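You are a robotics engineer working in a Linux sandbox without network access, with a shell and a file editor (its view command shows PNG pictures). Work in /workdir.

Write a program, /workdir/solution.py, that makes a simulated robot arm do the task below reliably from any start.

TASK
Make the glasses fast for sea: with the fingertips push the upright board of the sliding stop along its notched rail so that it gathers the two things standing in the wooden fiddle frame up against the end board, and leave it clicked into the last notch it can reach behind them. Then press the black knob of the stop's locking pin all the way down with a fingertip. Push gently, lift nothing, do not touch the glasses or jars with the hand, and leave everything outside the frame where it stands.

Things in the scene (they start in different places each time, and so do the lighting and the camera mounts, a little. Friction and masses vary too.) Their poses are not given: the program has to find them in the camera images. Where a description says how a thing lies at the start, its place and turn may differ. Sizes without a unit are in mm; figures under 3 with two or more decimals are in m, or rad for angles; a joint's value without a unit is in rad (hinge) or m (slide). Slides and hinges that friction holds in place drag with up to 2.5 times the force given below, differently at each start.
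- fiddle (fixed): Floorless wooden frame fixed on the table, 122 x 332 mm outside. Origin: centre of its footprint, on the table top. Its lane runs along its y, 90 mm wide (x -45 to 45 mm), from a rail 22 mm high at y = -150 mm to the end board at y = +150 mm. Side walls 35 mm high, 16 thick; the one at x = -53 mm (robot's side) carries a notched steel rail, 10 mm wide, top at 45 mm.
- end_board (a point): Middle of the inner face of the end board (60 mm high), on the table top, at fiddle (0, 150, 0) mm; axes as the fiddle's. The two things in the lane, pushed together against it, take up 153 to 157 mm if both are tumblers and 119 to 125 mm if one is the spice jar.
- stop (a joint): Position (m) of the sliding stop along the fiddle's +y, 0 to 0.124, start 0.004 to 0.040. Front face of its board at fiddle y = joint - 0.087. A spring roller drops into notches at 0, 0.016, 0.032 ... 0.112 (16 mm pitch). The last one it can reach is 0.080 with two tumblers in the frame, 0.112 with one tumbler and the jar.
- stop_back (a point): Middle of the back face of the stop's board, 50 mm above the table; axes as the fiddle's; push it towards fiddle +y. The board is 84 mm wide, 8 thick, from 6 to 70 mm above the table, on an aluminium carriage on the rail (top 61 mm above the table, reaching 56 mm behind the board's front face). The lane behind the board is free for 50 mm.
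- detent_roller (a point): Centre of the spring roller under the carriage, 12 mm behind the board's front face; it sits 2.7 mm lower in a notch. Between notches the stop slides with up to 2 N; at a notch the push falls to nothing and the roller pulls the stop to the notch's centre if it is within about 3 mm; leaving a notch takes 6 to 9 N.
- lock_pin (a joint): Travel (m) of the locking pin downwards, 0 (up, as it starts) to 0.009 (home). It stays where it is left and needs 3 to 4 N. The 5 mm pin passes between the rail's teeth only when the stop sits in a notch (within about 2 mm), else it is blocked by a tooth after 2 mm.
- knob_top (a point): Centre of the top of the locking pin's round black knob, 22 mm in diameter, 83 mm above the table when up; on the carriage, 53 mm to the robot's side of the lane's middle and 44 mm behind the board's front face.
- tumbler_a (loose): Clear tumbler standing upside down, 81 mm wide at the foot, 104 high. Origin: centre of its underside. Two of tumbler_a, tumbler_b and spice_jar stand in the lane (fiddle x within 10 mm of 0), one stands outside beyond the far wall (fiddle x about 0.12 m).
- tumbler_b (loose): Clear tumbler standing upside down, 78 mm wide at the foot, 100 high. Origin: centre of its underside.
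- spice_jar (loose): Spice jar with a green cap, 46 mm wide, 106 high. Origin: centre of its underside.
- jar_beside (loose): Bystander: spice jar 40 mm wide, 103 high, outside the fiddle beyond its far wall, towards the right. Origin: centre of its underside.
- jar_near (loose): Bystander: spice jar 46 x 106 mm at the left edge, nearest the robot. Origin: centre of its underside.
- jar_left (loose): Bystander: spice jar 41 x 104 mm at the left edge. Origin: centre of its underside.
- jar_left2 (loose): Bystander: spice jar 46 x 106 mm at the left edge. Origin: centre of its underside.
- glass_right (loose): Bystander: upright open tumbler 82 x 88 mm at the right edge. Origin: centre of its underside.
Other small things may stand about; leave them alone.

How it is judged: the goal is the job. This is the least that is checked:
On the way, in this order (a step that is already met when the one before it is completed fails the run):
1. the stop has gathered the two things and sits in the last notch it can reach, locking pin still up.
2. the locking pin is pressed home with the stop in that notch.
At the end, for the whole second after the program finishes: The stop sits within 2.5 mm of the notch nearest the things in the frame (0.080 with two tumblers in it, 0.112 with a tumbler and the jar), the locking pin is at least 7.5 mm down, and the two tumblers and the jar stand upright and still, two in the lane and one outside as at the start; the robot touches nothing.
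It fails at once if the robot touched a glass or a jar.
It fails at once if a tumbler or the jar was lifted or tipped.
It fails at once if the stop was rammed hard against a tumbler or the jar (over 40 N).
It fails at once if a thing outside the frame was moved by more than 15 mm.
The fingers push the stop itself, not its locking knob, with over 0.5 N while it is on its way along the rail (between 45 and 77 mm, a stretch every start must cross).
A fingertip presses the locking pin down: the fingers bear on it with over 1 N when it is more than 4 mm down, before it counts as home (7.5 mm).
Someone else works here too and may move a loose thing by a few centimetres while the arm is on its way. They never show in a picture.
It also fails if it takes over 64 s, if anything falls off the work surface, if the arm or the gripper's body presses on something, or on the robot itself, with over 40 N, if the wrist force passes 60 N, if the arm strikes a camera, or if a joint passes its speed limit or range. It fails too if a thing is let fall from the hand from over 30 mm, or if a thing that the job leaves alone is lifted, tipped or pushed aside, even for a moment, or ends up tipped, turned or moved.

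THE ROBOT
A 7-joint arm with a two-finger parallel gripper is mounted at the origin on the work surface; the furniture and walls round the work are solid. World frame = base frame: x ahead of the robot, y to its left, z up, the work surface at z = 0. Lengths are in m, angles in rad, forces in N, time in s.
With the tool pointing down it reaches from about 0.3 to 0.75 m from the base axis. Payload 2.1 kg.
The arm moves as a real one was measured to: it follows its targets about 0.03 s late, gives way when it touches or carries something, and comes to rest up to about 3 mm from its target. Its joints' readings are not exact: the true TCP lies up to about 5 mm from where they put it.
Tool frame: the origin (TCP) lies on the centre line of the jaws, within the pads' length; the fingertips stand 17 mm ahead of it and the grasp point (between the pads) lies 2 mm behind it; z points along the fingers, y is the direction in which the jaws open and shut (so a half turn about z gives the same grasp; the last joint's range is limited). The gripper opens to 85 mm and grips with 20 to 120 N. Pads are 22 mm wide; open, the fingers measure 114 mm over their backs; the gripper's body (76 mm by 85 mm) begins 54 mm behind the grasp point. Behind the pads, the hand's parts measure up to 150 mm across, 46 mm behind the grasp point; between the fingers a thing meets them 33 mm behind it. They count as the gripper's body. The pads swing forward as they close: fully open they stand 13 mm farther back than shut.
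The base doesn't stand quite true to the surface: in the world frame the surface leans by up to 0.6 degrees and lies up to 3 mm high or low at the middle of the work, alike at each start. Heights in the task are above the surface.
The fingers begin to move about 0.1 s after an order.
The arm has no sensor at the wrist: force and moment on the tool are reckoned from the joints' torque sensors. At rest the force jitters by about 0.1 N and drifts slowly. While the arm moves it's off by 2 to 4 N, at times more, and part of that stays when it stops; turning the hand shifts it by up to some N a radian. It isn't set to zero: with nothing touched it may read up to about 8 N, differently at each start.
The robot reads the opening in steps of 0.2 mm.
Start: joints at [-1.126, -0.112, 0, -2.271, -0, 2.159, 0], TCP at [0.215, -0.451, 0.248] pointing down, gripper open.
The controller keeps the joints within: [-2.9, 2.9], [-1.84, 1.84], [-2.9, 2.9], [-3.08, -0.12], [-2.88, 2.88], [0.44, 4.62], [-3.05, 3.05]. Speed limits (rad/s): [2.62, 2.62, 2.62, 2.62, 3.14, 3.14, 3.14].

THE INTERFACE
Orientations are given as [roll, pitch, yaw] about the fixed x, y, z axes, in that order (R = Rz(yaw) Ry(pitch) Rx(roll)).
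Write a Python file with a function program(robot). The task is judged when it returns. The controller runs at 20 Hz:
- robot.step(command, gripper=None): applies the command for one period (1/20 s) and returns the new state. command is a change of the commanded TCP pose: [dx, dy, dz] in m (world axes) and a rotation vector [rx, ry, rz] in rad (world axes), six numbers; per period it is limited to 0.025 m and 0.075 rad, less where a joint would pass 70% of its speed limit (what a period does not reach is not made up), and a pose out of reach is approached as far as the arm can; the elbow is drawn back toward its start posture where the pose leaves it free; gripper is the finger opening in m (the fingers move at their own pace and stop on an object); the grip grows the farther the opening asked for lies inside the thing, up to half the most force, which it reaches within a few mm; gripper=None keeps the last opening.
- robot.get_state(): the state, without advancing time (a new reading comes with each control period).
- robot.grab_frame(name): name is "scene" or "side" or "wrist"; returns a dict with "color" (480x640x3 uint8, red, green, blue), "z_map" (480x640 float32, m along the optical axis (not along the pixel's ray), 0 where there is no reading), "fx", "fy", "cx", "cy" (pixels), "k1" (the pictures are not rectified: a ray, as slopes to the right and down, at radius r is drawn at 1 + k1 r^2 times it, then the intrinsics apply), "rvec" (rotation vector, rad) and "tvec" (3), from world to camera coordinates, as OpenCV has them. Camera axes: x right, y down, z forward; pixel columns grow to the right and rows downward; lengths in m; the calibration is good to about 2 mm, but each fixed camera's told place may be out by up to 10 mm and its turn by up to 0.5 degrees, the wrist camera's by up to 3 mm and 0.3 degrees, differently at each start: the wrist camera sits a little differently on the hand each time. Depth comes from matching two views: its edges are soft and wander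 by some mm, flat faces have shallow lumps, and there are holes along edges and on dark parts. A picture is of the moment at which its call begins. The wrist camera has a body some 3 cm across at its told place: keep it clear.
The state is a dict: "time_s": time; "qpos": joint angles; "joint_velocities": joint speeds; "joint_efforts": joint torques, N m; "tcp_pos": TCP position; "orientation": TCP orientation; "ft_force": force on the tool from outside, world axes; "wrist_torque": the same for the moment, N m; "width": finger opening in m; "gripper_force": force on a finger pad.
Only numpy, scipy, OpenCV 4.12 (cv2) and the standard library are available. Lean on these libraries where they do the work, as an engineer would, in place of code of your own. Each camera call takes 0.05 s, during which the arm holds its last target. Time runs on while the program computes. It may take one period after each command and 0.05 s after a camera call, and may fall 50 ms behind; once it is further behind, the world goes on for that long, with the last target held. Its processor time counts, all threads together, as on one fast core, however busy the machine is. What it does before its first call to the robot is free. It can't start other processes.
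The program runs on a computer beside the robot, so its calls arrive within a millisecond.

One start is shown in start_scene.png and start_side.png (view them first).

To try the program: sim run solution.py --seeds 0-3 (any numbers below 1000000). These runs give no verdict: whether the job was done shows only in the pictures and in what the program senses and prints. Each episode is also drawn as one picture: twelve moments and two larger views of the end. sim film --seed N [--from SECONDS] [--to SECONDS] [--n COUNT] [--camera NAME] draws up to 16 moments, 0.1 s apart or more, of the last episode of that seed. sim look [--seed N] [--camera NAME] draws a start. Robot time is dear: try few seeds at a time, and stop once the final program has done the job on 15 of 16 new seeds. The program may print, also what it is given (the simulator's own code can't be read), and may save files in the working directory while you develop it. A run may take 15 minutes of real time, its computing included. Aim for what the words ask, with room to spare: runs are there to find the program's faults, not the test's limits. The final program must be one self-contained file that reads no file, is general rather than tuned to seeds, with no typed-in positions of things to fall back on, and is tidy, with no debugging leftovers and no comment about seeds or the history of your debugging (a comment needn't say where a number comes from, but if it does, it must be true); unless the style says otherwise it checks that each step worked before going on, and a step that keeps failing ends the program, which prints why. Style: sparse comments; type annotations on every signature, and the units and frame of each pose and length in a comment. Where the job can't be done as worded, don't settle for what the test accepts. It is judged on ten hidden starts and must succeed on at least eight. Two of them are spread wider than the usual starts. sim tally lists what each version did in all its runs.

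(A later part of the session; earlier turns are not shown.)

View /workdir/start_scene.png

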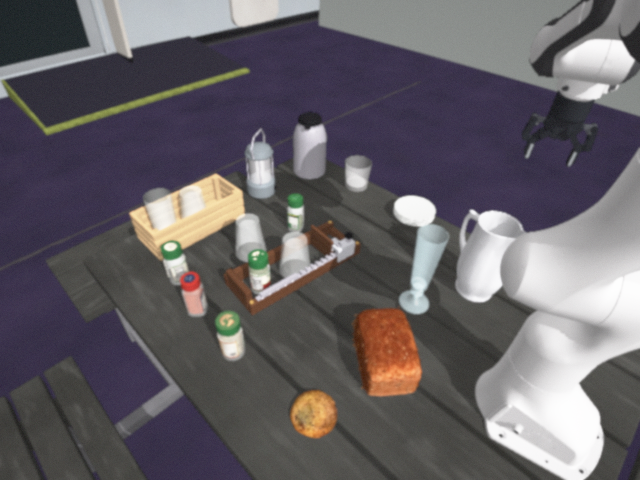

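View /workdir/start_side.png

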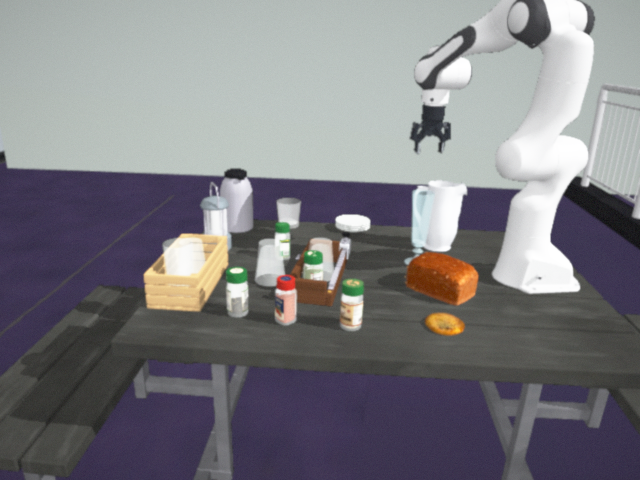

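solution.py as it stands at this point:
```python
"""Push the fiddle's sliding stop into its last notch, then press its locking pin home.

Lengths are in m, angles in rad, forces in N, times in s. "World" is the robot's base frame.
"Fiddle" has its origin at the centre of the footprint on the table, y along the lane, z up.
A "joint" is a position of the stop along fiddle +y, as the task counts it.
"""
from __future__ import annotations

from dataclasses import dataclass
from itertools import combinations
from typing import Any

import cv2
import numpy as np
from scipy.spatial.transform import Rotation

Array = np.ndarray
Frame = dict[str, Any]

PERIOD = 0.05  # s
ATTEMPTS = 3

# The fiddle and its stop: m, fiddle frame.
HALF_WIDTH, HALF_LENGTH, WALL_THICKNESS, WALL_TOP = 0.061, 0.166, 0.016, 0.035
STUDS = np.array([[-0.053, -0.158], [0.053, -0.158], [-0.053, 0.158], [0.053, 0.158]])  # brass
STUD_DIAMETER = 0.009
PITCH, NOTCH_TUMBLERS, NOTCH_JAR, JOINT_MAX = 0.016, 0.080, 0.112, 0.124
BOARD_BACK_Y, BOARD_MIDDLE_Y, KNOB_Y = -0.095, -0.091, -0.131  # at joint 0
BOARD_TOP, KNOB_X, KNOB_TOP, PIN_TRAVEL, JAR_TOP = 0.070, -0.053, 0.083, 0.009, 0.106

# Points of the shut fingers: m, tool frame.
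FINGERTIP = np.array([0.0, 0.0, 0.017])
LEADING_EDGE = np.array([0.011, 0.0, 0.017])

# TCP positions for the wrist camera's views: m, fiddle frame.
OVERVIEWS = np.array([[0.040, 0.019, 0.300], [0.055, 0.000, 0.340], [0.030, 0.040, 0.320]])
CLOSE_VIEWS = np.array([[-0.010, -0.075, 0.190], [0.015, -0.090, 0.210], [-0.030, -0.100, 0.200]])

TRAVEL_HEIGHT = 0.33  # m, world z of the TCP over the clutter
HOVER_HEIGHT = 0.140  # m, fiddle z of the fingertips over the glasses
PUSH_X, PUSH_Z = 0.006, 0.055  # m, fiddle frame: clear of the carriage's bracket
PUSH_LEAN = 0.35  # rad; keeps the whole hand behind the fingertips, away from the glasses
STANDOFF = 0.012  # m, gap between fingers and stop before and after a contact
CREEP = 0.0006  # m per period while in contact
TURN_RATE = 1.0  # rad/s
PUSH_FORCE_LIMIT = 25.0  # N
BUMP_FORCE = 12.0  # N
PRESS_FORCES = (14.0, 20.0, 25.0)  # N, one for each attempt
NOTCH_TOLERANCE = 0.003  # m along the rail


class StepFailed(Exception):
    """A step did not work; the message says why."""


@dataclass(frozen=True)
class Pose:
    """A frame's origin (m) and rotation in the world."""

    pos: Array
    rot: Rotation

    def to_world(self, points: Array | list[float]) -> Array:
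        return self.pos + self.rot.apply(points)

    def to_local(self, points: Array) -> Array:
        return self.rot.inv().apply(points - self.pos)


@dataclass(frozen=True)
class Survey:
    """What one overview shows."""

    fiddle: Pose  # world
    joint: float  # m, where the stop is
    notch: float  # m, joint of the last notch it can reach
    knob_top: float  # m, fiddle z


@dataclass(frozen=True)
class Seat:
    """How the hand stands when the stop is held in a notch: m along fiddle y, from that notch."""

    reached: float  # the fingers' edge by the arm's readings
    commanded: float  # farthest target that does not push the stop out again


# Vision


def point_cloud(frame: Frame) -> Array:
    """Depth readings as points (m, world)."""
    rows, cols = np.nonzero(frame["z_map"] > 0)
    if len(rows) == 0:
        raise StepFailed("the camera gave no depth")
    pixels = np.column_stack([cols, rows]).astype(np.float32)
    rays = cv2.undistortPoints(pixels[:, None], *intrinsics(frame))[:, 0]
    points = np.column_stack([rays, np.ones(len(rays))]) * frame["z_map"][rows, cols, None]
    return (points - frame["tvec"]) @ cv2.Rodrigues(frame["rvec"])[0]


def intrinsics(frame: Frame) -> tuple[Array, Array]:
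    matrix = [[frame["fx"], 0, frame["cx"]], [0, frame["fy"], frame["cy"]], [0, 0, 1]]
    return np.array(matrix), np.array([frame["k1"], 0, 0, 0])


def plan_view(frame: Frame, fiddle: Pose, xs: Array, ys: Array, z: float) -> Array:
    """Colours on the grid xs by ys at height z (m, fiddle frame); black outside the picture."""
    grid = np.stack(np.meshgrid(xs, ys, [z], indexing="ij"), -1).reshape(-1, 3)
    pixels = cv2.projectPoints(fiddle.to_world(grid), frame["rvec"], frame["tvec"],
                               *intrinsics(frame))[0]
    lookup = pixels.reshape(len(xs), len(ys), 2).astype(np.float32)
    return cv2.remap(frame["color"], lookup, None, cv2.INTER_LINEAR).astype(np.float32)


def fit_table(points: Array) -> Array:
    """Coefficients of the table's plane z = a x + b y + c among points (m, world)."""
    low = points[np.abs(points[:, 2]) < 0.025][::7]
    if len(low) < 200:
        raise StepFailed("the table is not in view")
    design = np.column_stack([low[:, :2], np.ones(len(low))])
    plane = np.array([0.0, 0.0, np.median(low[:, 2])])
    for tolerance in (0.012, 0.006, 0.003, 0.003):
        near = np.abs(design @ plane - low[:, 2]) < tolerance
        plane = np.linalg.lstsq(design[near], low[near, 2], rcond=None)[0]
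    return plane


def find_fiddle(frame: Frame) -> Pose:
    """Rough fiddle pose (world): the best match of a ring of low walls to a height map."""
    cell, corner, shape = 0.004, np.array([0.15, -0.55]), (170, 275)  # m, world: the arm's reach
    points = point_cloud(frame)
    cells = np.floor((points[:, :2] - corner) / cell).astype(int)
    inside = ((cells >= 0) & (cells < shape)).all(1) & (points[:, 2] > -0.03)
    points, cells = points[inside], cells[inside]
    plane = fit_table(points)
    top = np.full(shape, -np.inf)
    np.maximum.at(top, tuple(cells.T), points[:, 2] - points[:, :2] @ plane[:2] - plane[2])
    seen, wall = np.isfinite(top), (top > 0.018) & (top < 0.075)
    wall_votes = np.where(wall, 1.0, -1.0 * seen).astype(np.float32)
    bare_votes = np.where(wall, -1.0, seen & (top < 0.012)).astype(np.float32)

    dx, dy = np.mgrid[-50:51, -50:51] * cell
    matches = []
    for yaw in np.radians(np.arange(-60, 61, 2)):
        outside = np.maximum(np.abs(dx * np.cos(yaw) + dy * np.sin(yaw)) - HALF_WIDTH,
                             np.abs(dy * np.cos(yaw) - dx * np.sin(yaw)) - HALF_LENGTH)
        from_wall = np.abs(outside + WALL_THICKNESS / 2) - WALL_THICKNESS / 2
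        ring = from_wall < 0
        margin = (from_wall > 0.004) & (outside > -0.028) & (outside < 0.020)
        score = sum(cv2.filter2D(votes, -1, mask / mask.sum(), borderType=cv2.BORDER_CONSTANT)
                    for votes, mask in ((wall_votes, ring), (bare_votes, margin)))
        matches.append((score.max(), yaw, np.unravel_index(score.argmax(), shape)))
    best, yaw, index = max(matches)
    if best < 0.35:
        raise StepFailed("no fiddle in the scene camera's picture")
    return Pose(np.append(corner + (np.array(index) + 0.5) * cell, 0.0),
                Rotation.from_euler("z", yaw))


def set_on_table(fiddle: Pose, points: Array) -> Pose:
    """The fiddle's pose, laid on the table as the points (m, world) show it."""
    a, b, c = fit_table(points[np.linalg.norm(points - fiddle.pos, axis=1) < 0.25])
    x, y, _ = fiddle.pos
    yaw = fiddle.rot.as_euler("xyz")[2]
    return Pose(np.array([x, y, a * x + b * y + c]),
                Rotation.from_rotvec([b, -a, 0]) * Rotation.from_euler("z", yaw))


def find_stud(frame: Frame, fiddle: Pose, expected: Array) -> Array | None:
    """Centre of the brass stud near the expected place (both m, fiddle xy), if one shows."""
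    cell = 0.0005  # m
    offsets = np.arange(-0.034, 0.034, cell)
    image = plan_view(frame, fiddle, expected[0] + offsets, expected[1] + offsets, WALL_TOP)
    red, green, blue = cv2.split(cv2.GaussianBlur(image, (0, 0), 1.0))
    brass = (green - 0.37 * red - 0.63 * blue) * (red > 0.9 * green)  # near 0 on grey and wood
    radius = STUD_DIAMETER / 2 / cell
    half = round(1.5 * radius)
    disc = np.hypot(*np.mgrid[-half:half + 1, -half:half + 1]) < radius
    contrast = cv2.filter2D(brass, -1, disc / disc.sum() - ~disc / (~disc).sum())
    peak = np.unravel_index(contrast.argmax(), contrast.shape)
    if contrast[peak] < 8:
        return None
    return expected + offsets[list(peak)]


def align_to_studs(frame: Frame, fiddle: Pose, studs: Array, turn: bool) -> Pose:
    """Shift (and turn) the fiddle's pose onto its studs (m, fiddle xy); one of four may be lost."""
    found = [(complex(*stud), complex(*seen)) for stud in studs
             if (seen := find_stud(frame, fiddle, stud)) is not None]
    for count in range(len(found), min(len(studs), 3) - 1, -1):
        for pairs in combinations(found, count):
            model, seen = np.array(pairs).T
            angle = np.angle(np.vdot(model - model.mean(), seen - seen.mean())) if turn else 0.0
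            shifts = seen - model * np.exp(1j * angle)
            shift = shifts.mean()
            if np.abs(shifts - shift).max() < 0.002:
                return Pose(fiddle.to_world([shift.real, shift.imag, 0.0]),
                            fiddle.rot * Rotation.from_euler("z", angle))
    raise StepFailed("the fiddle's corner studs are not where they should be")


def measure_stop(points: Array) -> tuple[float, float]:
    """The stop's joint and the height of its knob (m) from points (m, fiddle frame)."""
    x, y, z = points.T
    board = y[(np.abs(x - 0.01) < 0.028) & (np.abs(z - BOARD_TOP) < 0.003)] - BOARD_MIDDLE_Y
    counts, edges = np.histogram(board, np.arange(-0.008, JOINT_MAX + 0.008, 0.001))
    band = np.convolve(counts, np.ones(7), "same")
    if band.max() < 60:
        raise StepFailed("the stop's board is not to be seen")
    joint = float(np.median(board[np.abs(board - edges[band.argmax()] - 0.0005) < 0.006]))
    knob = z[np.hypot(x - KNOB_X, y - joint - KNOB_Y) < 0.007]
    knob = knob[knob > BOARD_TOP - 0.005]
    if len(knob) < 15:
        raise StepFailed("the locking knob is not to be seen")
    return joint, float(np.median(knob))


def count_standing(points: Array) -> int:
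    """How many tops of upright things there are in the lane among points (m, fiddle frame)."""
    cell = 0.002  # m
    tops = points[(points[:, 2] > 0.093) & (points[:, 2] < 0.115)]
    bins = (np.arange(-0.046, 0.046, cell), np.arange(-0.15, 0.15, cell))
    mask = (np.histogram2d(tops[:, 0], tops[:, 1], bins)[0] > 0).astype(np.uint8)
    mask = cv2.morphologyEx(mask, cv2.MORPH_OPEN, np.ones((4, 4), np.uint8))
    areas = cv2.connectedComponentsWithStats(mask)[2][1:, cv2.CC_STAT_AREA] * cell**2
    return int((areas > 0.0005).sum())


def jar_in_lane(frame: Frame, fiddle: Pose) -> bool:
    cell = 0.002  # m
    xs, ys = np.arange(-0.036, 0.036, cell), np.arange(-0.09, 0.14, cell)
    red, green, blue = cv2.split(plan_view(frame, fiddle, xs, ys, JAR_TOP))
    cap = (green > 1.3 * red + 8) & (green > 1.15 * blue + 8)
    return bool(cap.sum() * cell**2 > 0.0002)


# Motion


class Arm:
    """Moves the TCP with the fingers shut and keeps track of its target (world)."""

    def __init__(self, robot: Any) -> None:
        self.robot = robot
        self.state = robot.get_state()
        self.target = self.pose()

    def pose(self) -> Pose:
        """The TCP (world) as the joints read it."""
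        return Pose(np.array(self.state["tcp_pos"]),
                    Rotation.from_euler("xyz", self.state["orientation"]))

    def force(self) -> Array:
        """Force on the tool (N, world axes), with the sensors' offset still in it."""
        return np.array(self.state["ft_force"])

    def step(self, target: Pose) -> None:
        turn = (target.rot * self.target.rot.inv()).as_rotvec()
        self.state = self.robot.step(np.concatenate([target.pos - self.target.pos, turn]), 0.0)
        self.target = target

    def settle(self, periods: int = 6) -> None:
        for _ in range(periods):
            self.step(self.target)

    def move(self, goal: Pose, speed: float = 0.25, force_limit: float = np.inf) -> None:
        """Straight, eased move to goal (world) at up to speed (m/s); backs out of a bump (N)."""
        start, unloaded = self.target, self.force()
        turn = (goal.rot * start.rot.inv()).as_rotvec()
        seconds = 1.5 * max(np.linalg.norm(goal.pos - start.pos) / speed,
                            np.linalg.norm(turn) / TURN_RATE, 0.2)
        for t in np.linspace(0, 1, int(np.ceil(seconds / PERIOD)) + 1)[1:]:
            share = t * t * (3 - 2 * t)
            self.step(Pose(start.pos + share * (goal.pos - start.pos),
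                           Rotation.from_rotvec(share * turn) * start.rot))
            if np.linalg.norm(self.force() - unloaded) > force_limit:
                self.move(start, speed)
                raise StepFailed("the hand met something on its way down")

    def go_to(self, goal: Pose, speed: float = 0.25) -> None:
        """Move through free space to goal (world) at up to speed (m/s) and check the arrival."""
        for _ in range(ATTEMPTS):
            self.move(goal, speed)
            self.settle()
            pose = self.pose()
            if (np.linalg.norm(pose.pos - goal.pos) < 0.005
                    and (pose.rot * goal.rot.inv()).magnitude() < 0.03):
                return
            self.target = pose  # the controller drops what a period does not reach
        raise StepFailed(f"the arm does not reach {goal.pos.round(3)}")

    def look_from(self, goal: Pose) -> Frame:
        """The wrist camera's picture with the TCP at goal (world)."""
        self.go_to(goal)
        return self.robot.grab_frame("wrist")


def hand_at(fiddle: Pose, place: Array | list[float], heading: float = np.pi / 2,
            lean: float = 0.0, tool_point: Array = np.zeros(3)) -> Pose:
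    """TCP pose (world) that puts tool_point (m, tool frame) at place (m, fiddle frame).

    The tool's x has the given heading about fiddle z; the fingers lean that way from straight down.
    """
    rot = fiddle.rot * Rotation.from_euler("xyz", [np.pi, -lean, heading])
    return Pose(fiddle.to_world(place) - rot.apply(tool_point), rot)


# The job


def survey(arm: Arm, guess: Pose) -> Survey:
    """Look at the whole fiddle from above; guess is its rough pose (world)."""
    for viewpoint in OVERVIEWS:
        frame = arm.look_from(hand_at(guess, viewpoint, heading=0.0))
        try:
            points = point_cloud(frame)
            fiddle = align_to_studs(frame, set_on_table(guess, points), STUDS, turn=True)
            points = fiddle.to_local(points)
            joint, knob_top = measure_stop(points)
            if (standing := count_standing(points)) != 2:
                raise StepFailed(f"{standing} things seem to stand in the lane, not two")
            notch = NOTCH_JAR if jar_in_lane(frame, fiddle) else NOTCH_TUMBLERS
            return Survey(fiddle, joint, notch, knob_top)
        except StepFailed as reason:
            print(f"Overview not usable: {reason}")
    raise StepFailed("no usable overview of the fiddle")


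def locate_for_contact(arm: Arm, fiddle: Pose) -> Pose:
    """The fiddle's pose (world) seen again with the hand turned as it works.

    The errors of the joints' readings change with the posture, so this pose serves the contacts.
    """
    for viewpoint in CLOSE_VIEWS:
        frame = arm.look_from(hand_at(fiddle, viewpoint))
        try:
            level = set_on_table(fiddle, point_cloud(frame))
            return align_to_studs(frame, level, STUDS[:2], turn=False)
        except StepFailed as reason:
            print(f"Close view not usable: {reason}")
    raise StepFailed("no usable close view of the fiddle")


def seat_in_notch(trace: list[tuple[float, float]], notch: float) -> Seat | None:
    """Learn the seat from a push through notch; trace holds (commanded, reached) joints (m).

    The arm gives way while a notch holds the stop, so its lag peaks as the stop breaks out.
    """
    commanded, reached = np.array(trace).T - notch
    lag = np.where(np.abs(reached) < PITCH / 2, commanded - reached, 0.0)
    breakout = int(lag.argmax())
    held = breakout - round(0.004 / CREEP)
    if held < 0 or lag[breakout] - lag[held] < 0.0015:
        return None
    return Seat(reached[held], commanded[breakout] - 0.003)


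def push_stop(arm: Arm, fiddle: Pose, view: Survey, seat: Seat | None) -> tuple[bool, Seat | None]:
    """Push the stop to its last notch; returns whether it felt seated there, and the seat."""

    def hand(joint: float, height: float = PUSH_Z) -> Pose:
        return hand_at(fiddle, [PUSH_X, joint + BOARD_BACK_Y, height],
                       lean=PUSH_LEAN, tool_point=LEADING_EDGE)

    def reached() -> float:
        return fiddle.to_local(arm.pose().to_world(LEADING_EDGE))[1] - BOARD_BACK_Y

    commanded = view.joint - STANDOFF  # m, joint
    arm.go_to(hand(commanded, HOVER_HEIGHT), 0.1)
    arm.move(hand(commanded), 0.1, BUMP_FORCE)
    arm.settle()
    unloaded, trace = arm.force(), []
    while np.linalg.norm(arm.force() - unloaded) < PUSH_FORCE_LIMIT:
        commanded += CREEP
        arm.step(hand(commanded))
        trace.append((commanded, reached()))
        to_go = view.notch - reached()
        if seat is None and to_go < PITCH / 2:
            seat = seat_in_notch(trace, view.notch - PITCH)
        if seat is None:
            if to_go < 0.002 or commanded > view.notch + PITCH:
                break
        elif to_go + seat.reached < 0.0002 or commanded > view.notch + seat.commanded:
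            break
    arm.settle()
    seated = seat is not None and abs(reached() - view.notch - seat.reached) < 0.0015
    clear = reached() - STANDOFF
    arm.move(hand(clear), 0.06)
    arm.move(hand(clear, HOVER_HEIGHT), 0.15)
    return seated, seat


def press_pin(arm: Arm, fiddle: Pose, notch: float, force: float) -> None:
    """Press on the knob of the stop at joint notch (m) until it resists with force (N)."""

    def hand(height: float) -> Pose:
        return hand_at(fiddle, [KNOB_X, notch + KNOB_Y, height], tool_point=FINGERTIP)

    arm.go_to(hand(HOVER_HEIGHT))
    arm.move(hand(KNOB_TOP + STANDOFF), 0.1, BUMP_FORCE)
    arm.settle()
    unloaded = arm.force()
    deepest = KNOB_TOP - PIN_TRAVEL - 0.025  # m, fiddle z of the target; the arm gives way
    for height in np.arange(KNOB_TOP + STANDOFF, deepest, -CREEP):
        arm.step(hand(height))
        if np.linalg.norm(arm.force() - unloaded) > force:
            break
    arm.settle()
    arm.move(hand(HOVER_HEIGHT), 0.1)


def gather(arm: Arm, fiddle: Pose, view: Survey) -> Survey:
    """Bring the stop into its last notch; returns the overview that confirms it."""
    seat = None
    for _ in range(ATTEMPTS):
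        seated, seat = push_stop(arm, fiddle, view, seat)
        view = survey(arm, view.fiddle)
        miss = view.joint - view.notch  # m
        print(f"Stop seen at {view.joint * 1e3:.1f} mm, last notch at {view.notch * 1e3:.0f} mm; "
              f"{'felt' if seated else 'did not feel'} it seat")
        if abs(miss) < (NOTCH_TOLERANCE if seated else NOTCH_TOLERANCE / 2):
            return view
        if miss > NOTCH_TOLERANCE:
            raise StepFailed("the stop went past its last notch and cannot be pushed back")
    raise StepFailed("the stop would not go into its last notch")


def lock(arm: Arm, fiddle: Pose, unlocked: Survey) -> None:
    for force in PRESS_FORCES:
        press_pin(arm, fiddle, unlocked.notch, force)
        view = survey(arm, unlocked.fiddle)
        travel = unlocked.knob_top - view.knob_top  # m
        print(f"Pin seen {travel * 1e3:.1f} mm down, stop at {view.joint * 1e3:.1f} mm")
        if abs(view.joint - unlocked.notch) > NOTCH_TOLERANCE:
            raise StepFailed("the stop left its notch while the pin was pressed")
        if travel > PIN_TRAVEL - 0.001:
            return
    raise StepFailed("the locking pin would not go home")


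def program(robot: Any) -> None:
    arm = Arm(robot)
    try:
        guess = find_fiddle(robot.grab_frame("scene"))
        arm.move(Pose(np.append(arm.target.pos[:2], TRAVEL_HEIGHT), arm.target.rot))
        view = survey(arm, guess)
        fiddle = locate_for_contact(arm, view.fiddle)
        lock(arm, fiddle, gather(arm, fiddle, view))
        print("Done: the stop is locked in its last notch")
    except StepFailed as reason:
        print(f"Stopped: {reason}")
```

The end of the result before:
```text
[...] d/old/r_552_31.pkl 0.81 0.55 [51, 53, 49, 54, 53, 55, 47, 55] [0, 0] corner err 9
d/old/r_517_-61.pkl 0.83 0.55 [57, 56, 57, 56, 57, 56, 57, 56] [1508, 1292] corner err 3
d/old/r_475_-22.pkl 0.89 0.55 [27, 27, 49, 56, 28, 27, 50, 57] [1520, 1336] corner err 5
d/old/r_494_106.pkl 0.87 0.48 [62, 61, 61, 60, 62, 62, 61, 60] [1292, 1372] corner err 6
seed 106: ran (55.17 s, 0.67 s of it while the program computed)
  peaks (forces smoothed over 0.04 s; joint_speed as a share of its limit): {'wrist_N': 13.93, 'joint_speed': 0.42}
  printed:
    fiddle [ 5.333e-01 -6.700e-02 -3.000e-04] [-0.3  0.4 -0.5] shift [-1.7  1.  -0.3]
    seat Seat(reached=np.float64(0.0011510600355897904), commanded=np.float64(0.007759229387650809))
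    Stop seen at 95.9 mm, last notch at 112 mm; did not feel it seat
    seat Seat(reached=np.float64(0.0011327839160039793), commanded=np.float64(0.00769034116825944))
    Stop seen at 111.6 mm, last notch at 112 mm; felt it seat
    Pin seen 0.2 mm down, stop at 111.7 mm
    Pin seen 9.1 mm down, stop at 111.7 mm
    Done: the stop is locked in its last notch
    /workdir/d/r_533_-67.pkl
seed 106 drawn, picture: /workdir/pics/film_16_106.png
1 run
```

```bash
cd /workdir; python3 - <<'E'
s=open('solution.py').read()
s=s.replace('''    def to_world(self, points: Array | list[float]) -> Array:
''','''    def to_world(self, points: Array | list[float]) -> Array:
        """Points (m) from this frame into the world."""
''').replace('''    def to_local(self, points: Array) -> Array:
''','''    def to_local(self, points: Array) -> Array:
        """Points (m) from the world into this frame."""
''').replace('''def jar_in_lane(frame: Frame, fiddle: Pose) -> bool:
''','''def jar_in_lane(frame: Frame, fiddle: Pose) -> bool:
    """Whether a green cap shows over the lane of the fiddle (world)."""
''').replace('''    xs, ys = np.arange(-0.036, 0.036, cell), np.arange(-0.09, 0.14, cell)
''','''    xs, ys = np.arange(-0.036, 0.036, cell), np.arange(-0.09, 0.14, cell)  # m, fiddle frame
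''').replace('''    def step(self, target: Pose) -> None:
''','''    def step(self, target: Pose) -> None:
        """One control period towards target (world)."""
''').replace('''def lock(arm: Arm, fiddle: Pose, unlocked: Survey) -> None:
''','''def lock(arm: Arm, fiddle: Pose, unlocked: Survey) -> None:
    """Press the pin home and confirm it from above; fiddle is the pose (world) for contacts."""
''').replace('''    """Bring the stop into its last notch; returns the overview that confirms it."""''','''    """Bring the stop of the fiddle (world) into its last notch; returns the confirming overview."""''').replace('''PUSH_Z) -> Pose:
''','''PUSH_Z) -> Pose:
        """TCP (world) with the fingers at the board's back for joint (m), at fiddle z (m)."""
''').replace('''    def reached() -> float:
''','''    def reached() -> float:
        """The joint (m) that the fingers have come to."""
''').replace('''    def hand(height: float) -> Pose:
''','''    def hand(height: float) -> Pose:
        """TCP (world) with the fingertips over the knob at fiddle z (m)."""
''').replace("    clear = reached() - STANDOFF\n","    clear = reached() - STANDOFF  # m, joint\n")
s=s.replace("WALL_TOP = 0.061","WALL_TOP = 0.061")
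open('solution.py','w').write(s)
E
awk 'length>100' solution.py; sim run solution.py --seeds 500-507
```

```text
seed 500: ran (31.93 s, 0.28 s of it while the program computed)
  peaks (forces smoothed over 0.04 s; joint_speed as a share of its limit): {'wrist_N': 14.51, 'joint_speed': 0.44}
  printed:
    Stop seen at 80.3 mm, last notch at 80 mm; felt it seat
    Pin seen 8.9 mm down, stop at 80.1 mm
    Done: the stop is locked in its last notch
seed 501: ran (35.18 s, 0.28 s of it while the program computed)
  peaks (forces smoothed over 0.04 s; joint_speed as a share of its limit): {'wrist_N': 15.19, 'joint_speed': 0.4}
  printed:
    Stop seen at 111.5 mm, last notch at 112 mm; felt it seat
    Pin seen 9.1 mm down, stop at 111.8 mm
    Done: the stop is locked in its last notch
seed 502: ran (34.07 s, 0.47 s of it while the program computed)
  peaks (forces smoothed over 0.04 s; joint_speed as a share of its limit): {'wrist_N': 15.45, 'joint_speed': 0.42}
  printed:
    Stop seen at 80.5 mm, last notch at 80 mm; felt it seat
    Pin seen 9.0 mm down, stop at 80.6 mm
    Done: the stop is locked in its last notch
seed 503: ran (34.25 s, 0.35 s of it while the program computed)
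  peaks (forces smoothed over 0.04 s; joint_speed as a share of its limit): {'wrist_N': 14.99, 'joint_speed': 0.41}
  printed:
    Stop seen at 111.8 mm, last notch at 112 mm; felt it seat
    Pin seen 9.0 mm down, stop at 111.5 mm
    Done: the stop is locked in its last notch
seed 504: ran (32.28 s, 0.53 s of it while the program computed)
  peaks (forces smoothed over 0.04 s; joint_speed as a share of its limit): {'wrist_N': 15.86, 'joint_speed': 0.42}
  printed:
    Stop seen at 80.7 mm, last notch at 80 mm; felt it seat
    Pin seen 9.1 mm down, stop at 80.3 mm
    Done: the stop is locked in its last notch
seed 505: ran (34.37 s, 0.42 s of it while the program computed)
  peaks (forces smoothed over 0.04 s; joint_speed as a share of its limit): {'wrist_N': 14.77, 'joint_speed': 0.41}
  printed:
    Stop seen at 111.4 mm, last notch at 112 mm; felt it seat
    Pin seen 9.0 mm down, stop at 111.3 mm
    Done: the stop is locked in its last notch
seed 506: ran (34.82 s, 0.22 s of it while the program computed)
  peaks (forces smoothed over 0.04 s; joint_speed as a share of its limit): {'wrist_N': 15.68, 'joint_speed': 0.43}
  printed:
    Stop seen at 111.6 mm, last notch at 112 mm; felt it seat
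    Pin seen 8.9 mm down, stop at 111.8 mm
    Done: the stop is locked in its last notch
seed 507: ran (33.27 s, 0.33 s of it while the program computed)
  peaks (forces smoothed over 0.04 s; joint_speed as a share of its limit): {'wrist_N': 15.82, 'joint_speed': 0.42}
  printed:
    Stop seen at 80.6 mm, last notch at 80 mm; felt it seat
    Pin seen 9.2 mm down, stop at 80.5 mm
    Done: the stop is locked in its last notch
seed 500 drawn, picture: /workdir/pics/film_24_500.png
seed 501 drawn, picture: /workdir/pics/film_24_501.png
seed 502 drawn, picture: /workdir/pics/film_24_502.png
seed 503 drawn, picture: /workdir/pics/film_24_503.png
seed 504 drawn, picture: /workdir/pics/film_24_504.png
seed 505 drawn, picture: /workdir/pics/film_24_505.png
seed 506 drawn, picture: /workdir/pics/film_24_506.png
seed 507 drawn, picture: /workdir/pics/film_24_507.png
8 run
```

```bash
cd /workdir; sim run solution.py --seeds 508-515 | grep -v drawn; sim tally; python3 -c "
import cv2,numpy as np,glob
G=sorted(glob.glob('pics/film_*_5[01]?.png'),key=lambda g:g[-7:]);print(len(G))
I=[cv2.imread(g) for g in G]
W=[cv2.resize(i[675:,:600],(480,360)) for i in I]
cv2.imwrite('d/m.png',np.vstack([np.hstack(W[i:i+4]) for i in range(0,16,4)]))
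D=[cv2.resize(np.hstack([i[50:225,40:240],i[500:675,940:1140]]),None,fx=1.2,fy=1.2) for i in I]
cv2.imwrite('d/m2.png',np.vstack([np.hstack(D[i:i+4]) for i in range(0,16,4)]))"
```

View /workdir/d/m.png

View /workdir/d/m2.png

```text
seed 508: ran (33.52 s, 0.27 s of it while the program computed)
  peaks (forces smoothed over 0.04 s; joint_speed as a share of its limit): {'wrist_N': 16.15, 'joint_speed': 0.43}
  printed:
    Stop seen at 111.6 mm, last notch at 112 mm; felt it seat
    Pin seen 9.0 mm down, stop at 111.7 mm
    Done: the stop is locked in its last notch
seed 509: ran (34.43 s, 0.28 s of it while the program computed)
  peaks (forces smoothed over 0.04 s; joint_speed as a share of its limit): {'wrist_N': 16.31, 'joint_speed': 0.43}
  printed:
    Stop seen at 112.0 mm, last notch at 112 mm; felt it seat
    Pin seen 9.2 mm down, stop at 111.9 mm
    Done: the stop is locked in its last notch
seed 510: ran (35.89 s, 0.29 s of it while the program computed)
  peaks (forces smoothed over 0.04 s; joint_speed as a share of its limit): {'wrist_N': 15.16, 'joint_speed': 0.4}
  printed:
    Stop seen at 111.6 mm, last notch at 112 mm; felt it seat
    Pin seen 9.1 mm down, stop at 111.8 mm
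    Done: the stop is locked in its last notch
seed 511: ran (35.18 s, 0.33 s of it while the program computed)
  peaks (forces smoothed over 0.04 s; joint_speed as a share of its limit): {'wrist_N': 13.41, 'joint_speed': 0.41}
  printed:
    Stop seen at 112.2 mm, last notch at 112 mm; felt it seat
    Pin seen 9.0 mm down, stop at 112.2 mm
    Done: the stop is locked in its last notch
seed 512: ran (33.27 s, 0.37 s of it while the program computed)
  peaks (forces smoothed over 0.04 s; joint_speed as a share of its limit): {'wrist_N': 15.64, 'joint_speed': 0.43}
  printed:
    Stop seen at 80.3 mm, last notch at 80 mm; felt it seat
    Pin seen 9.0 mm down, stop at 80.3 mm
    Done: the stop is locked in its last notch
seed 513: ran (34.01 s, 0.31 s of it while the program computed)
  peaks (forces smoothed over 0.04 s; joint_speed as a share of its limit): {'wrist_N': 17.71, 'joint_speed': 0.42}
  printed:
    Stop seen at 111.8 mm, last notch at 112 mm; felt it seat
    Pin seen 8.8 mm down, stop at 111.9 mm
    Done: the stop is locked in its last notch
seed 514: ran (36.43 s, 0.23 s of it while the program computed)
  peaks (forces smoothed over 0.04 s; joint_speed as a share of its limit): {'wrist_N': 14.35, 'joint_speed': 0.4}
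  printed:
    Stop seen at 111.4 mm, last notch at 112 mm; felt it seat
    Pin seen 9.0 mm down, stop at 111.1 mm
    Done: the stop is locked in its last notch
seed 515: ran (33.94 s, 0.19 s of it while the program computed)
  peaks (forces smoothed over 0.04 s; joint_speed as a share of its limit): {'wrist_N': 15.65, 'joint_speed': 0.38}
  printed:
    Stop seen at 111.9 mm, last notch at 112 mm; felt it seat
    Pin seen 9.1 mm down, stop at 111.7 mm
    Done: the stop is locked in its last notch
8 run
version 1, cap0.py: 2 runs, on seeds 0-1; peak wrist force 0 N, highest fall 0 mm, largest shift of a thing to be left alone 0 mm
version 2, cap1.py: 3 runs, on seeds 0-2; peak wrist force 2 N, highest fall 0 mm, largest shift of a thing to be left alone 0 mm
version 3, cap2.py: 2 runs, on seeds 0-1; peak wrist force 9 N, highest fall 0 mm, largest shift of a thing to be left alone 0 mm
version 4, dbg.py: 4 runs, on seeds 2-5; peak wrist force 16 N, highest fall 0 mm, largest shift of a thing to be left alone 0 mm
version 5, dbg.py: 4 runs, on seeds 110-111,117,123; peak wrist force 17 N, highest fall 0 mm, largest shift of a thing to be left alone 0 mm
version 6, dbg2.py: 1 runs, on seeds 106; peak wrist force 14 N, highest fall 0 mm, largest shift of a thing to be left alone 0 mm
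version 7, solution.py as it stands: 16 runs, on seeds 500-515; peak wrist force 18 N, highest fall 0 mm, largest shift of a thing to be left alone 0 mm
16
```

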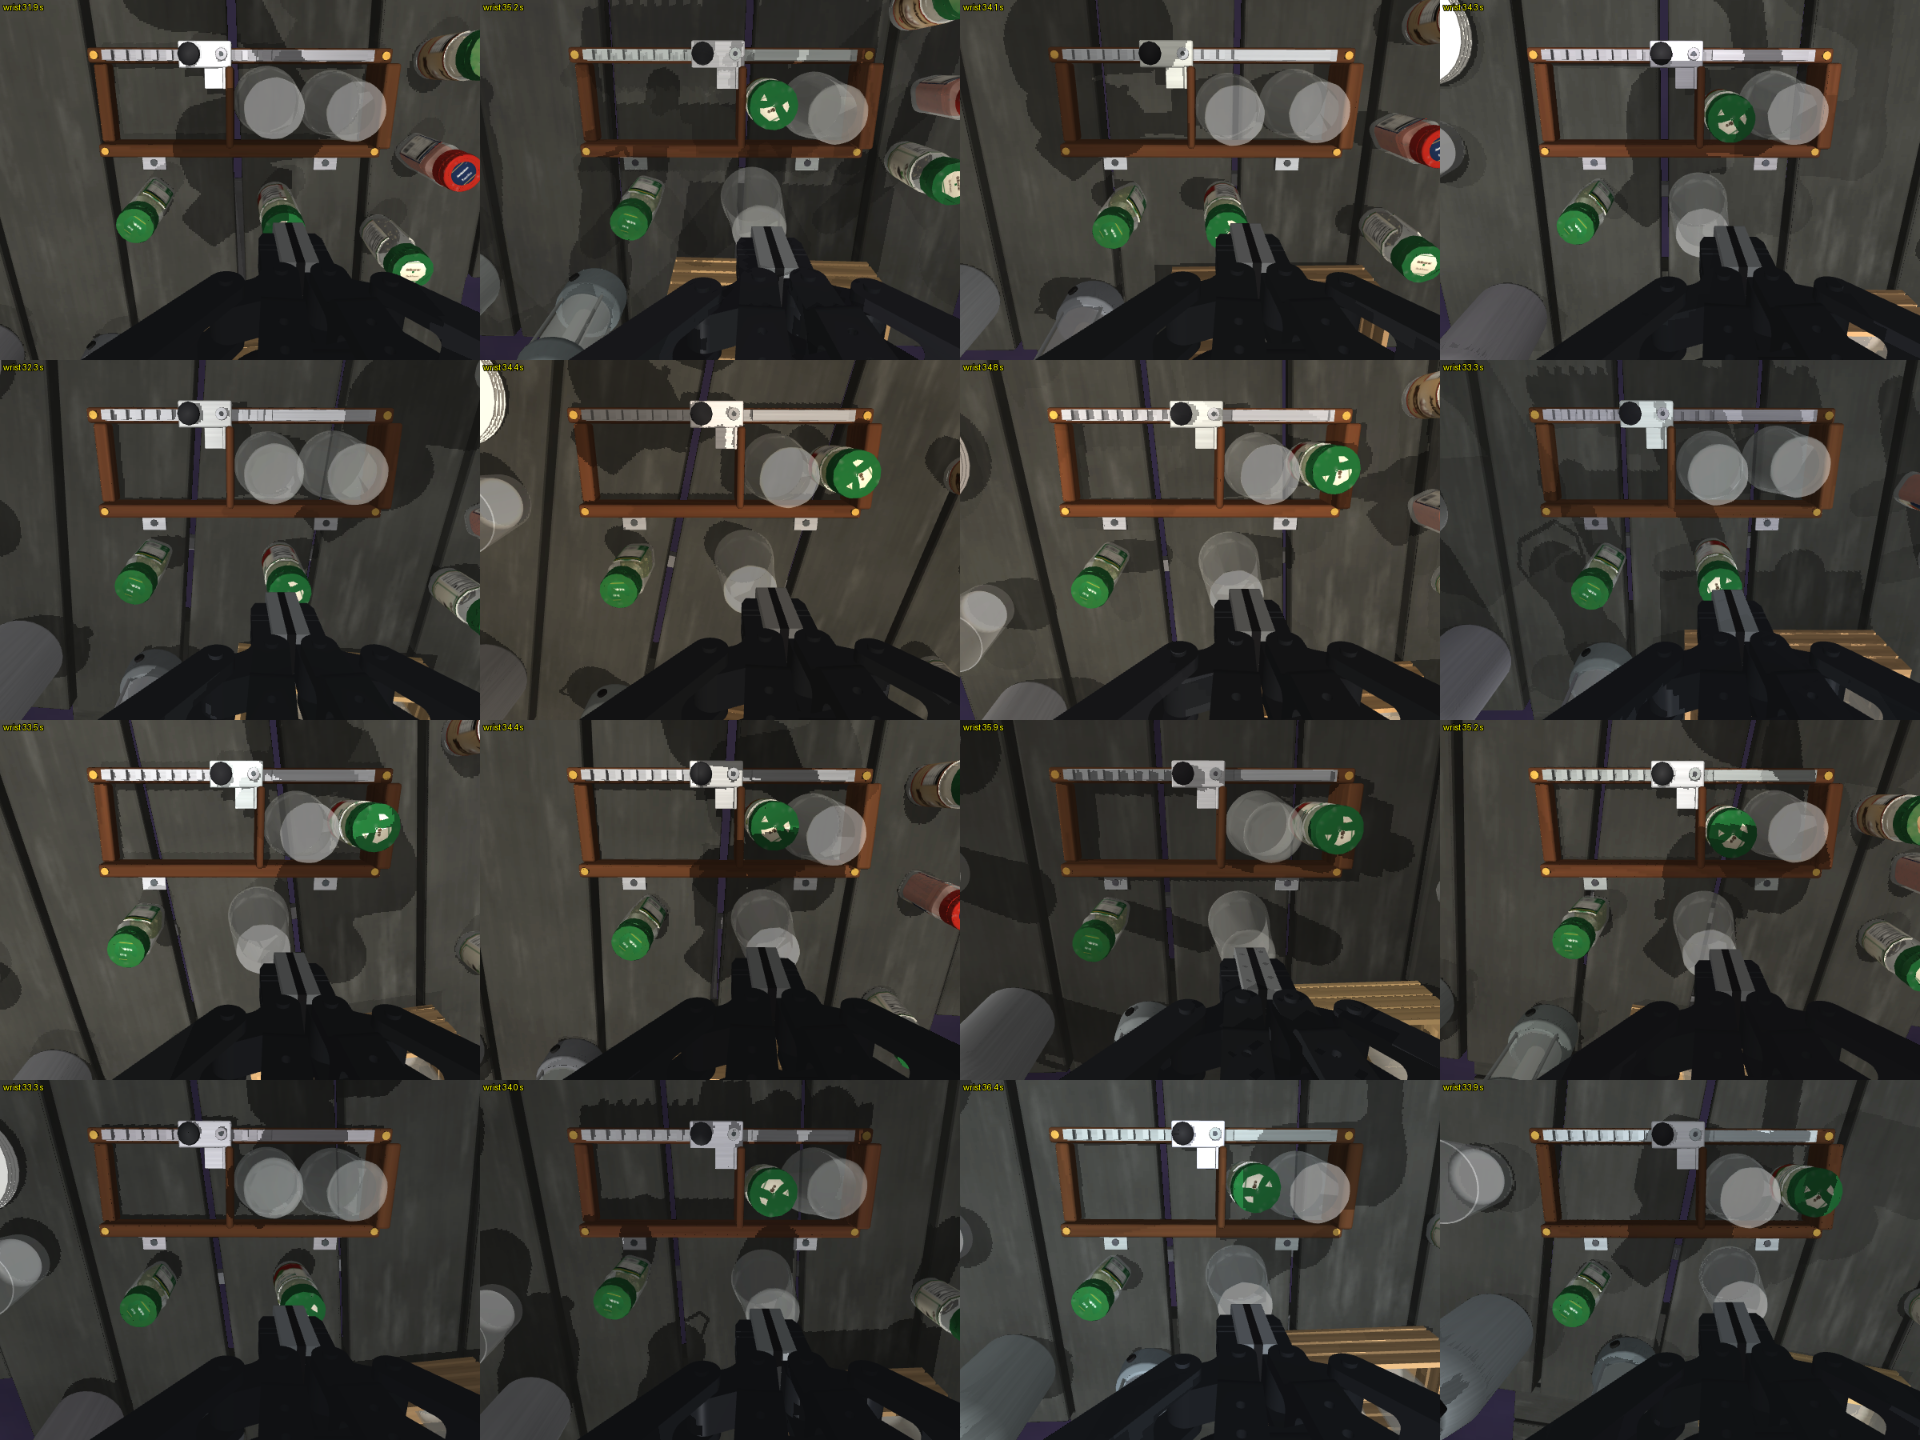

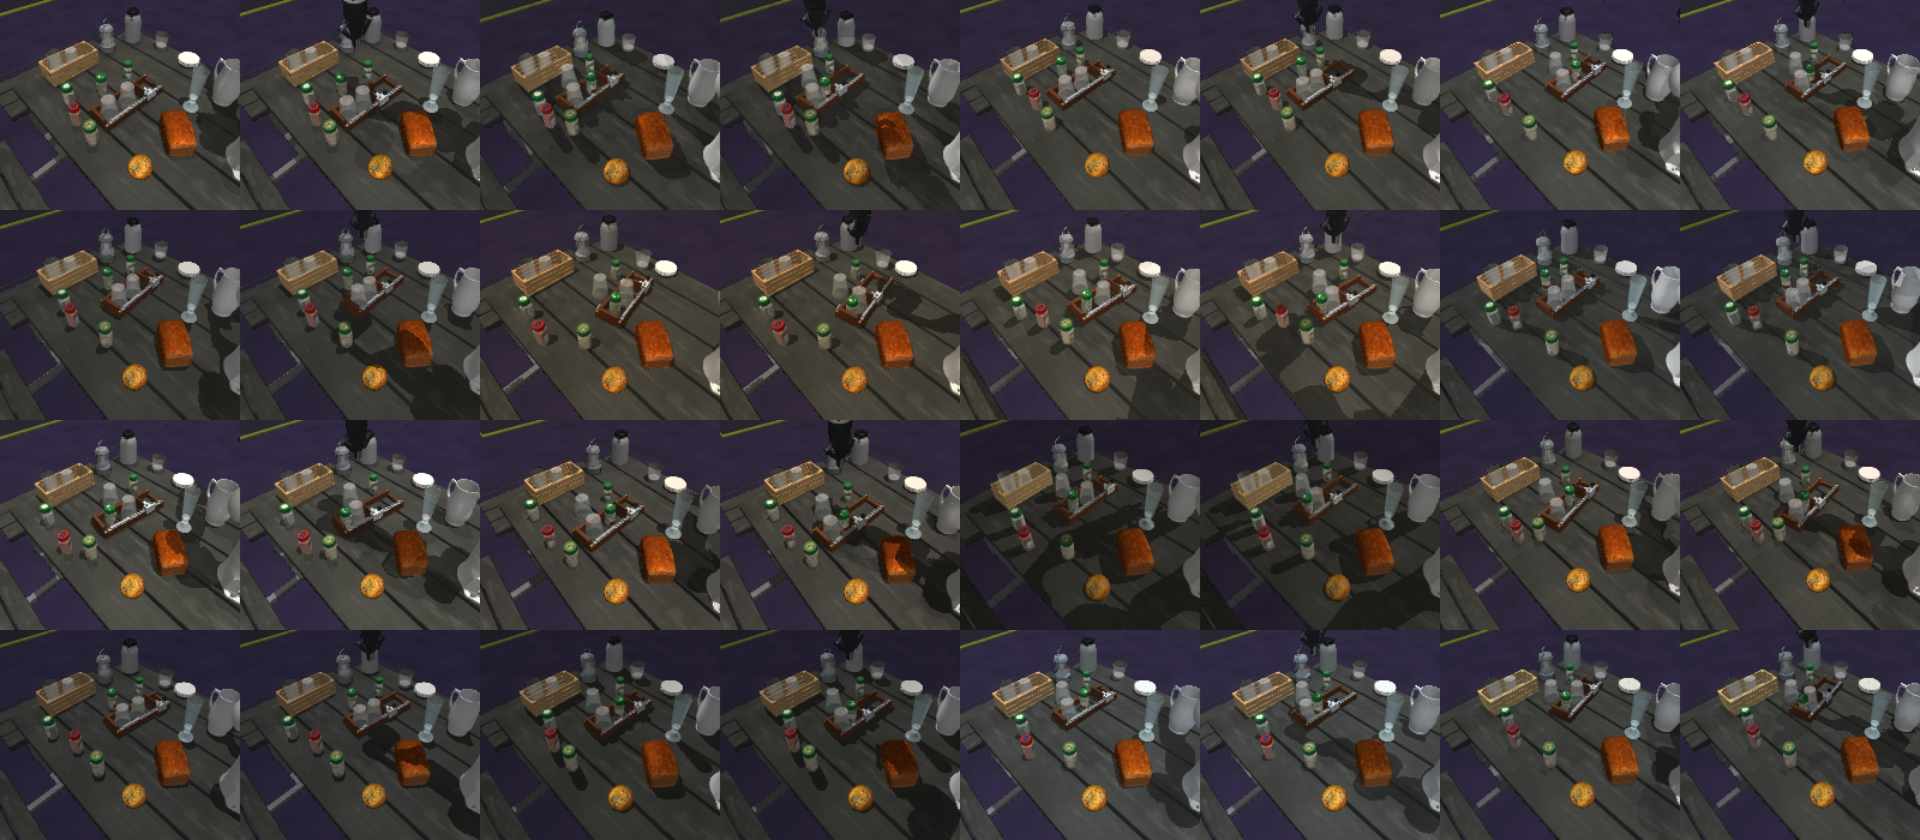

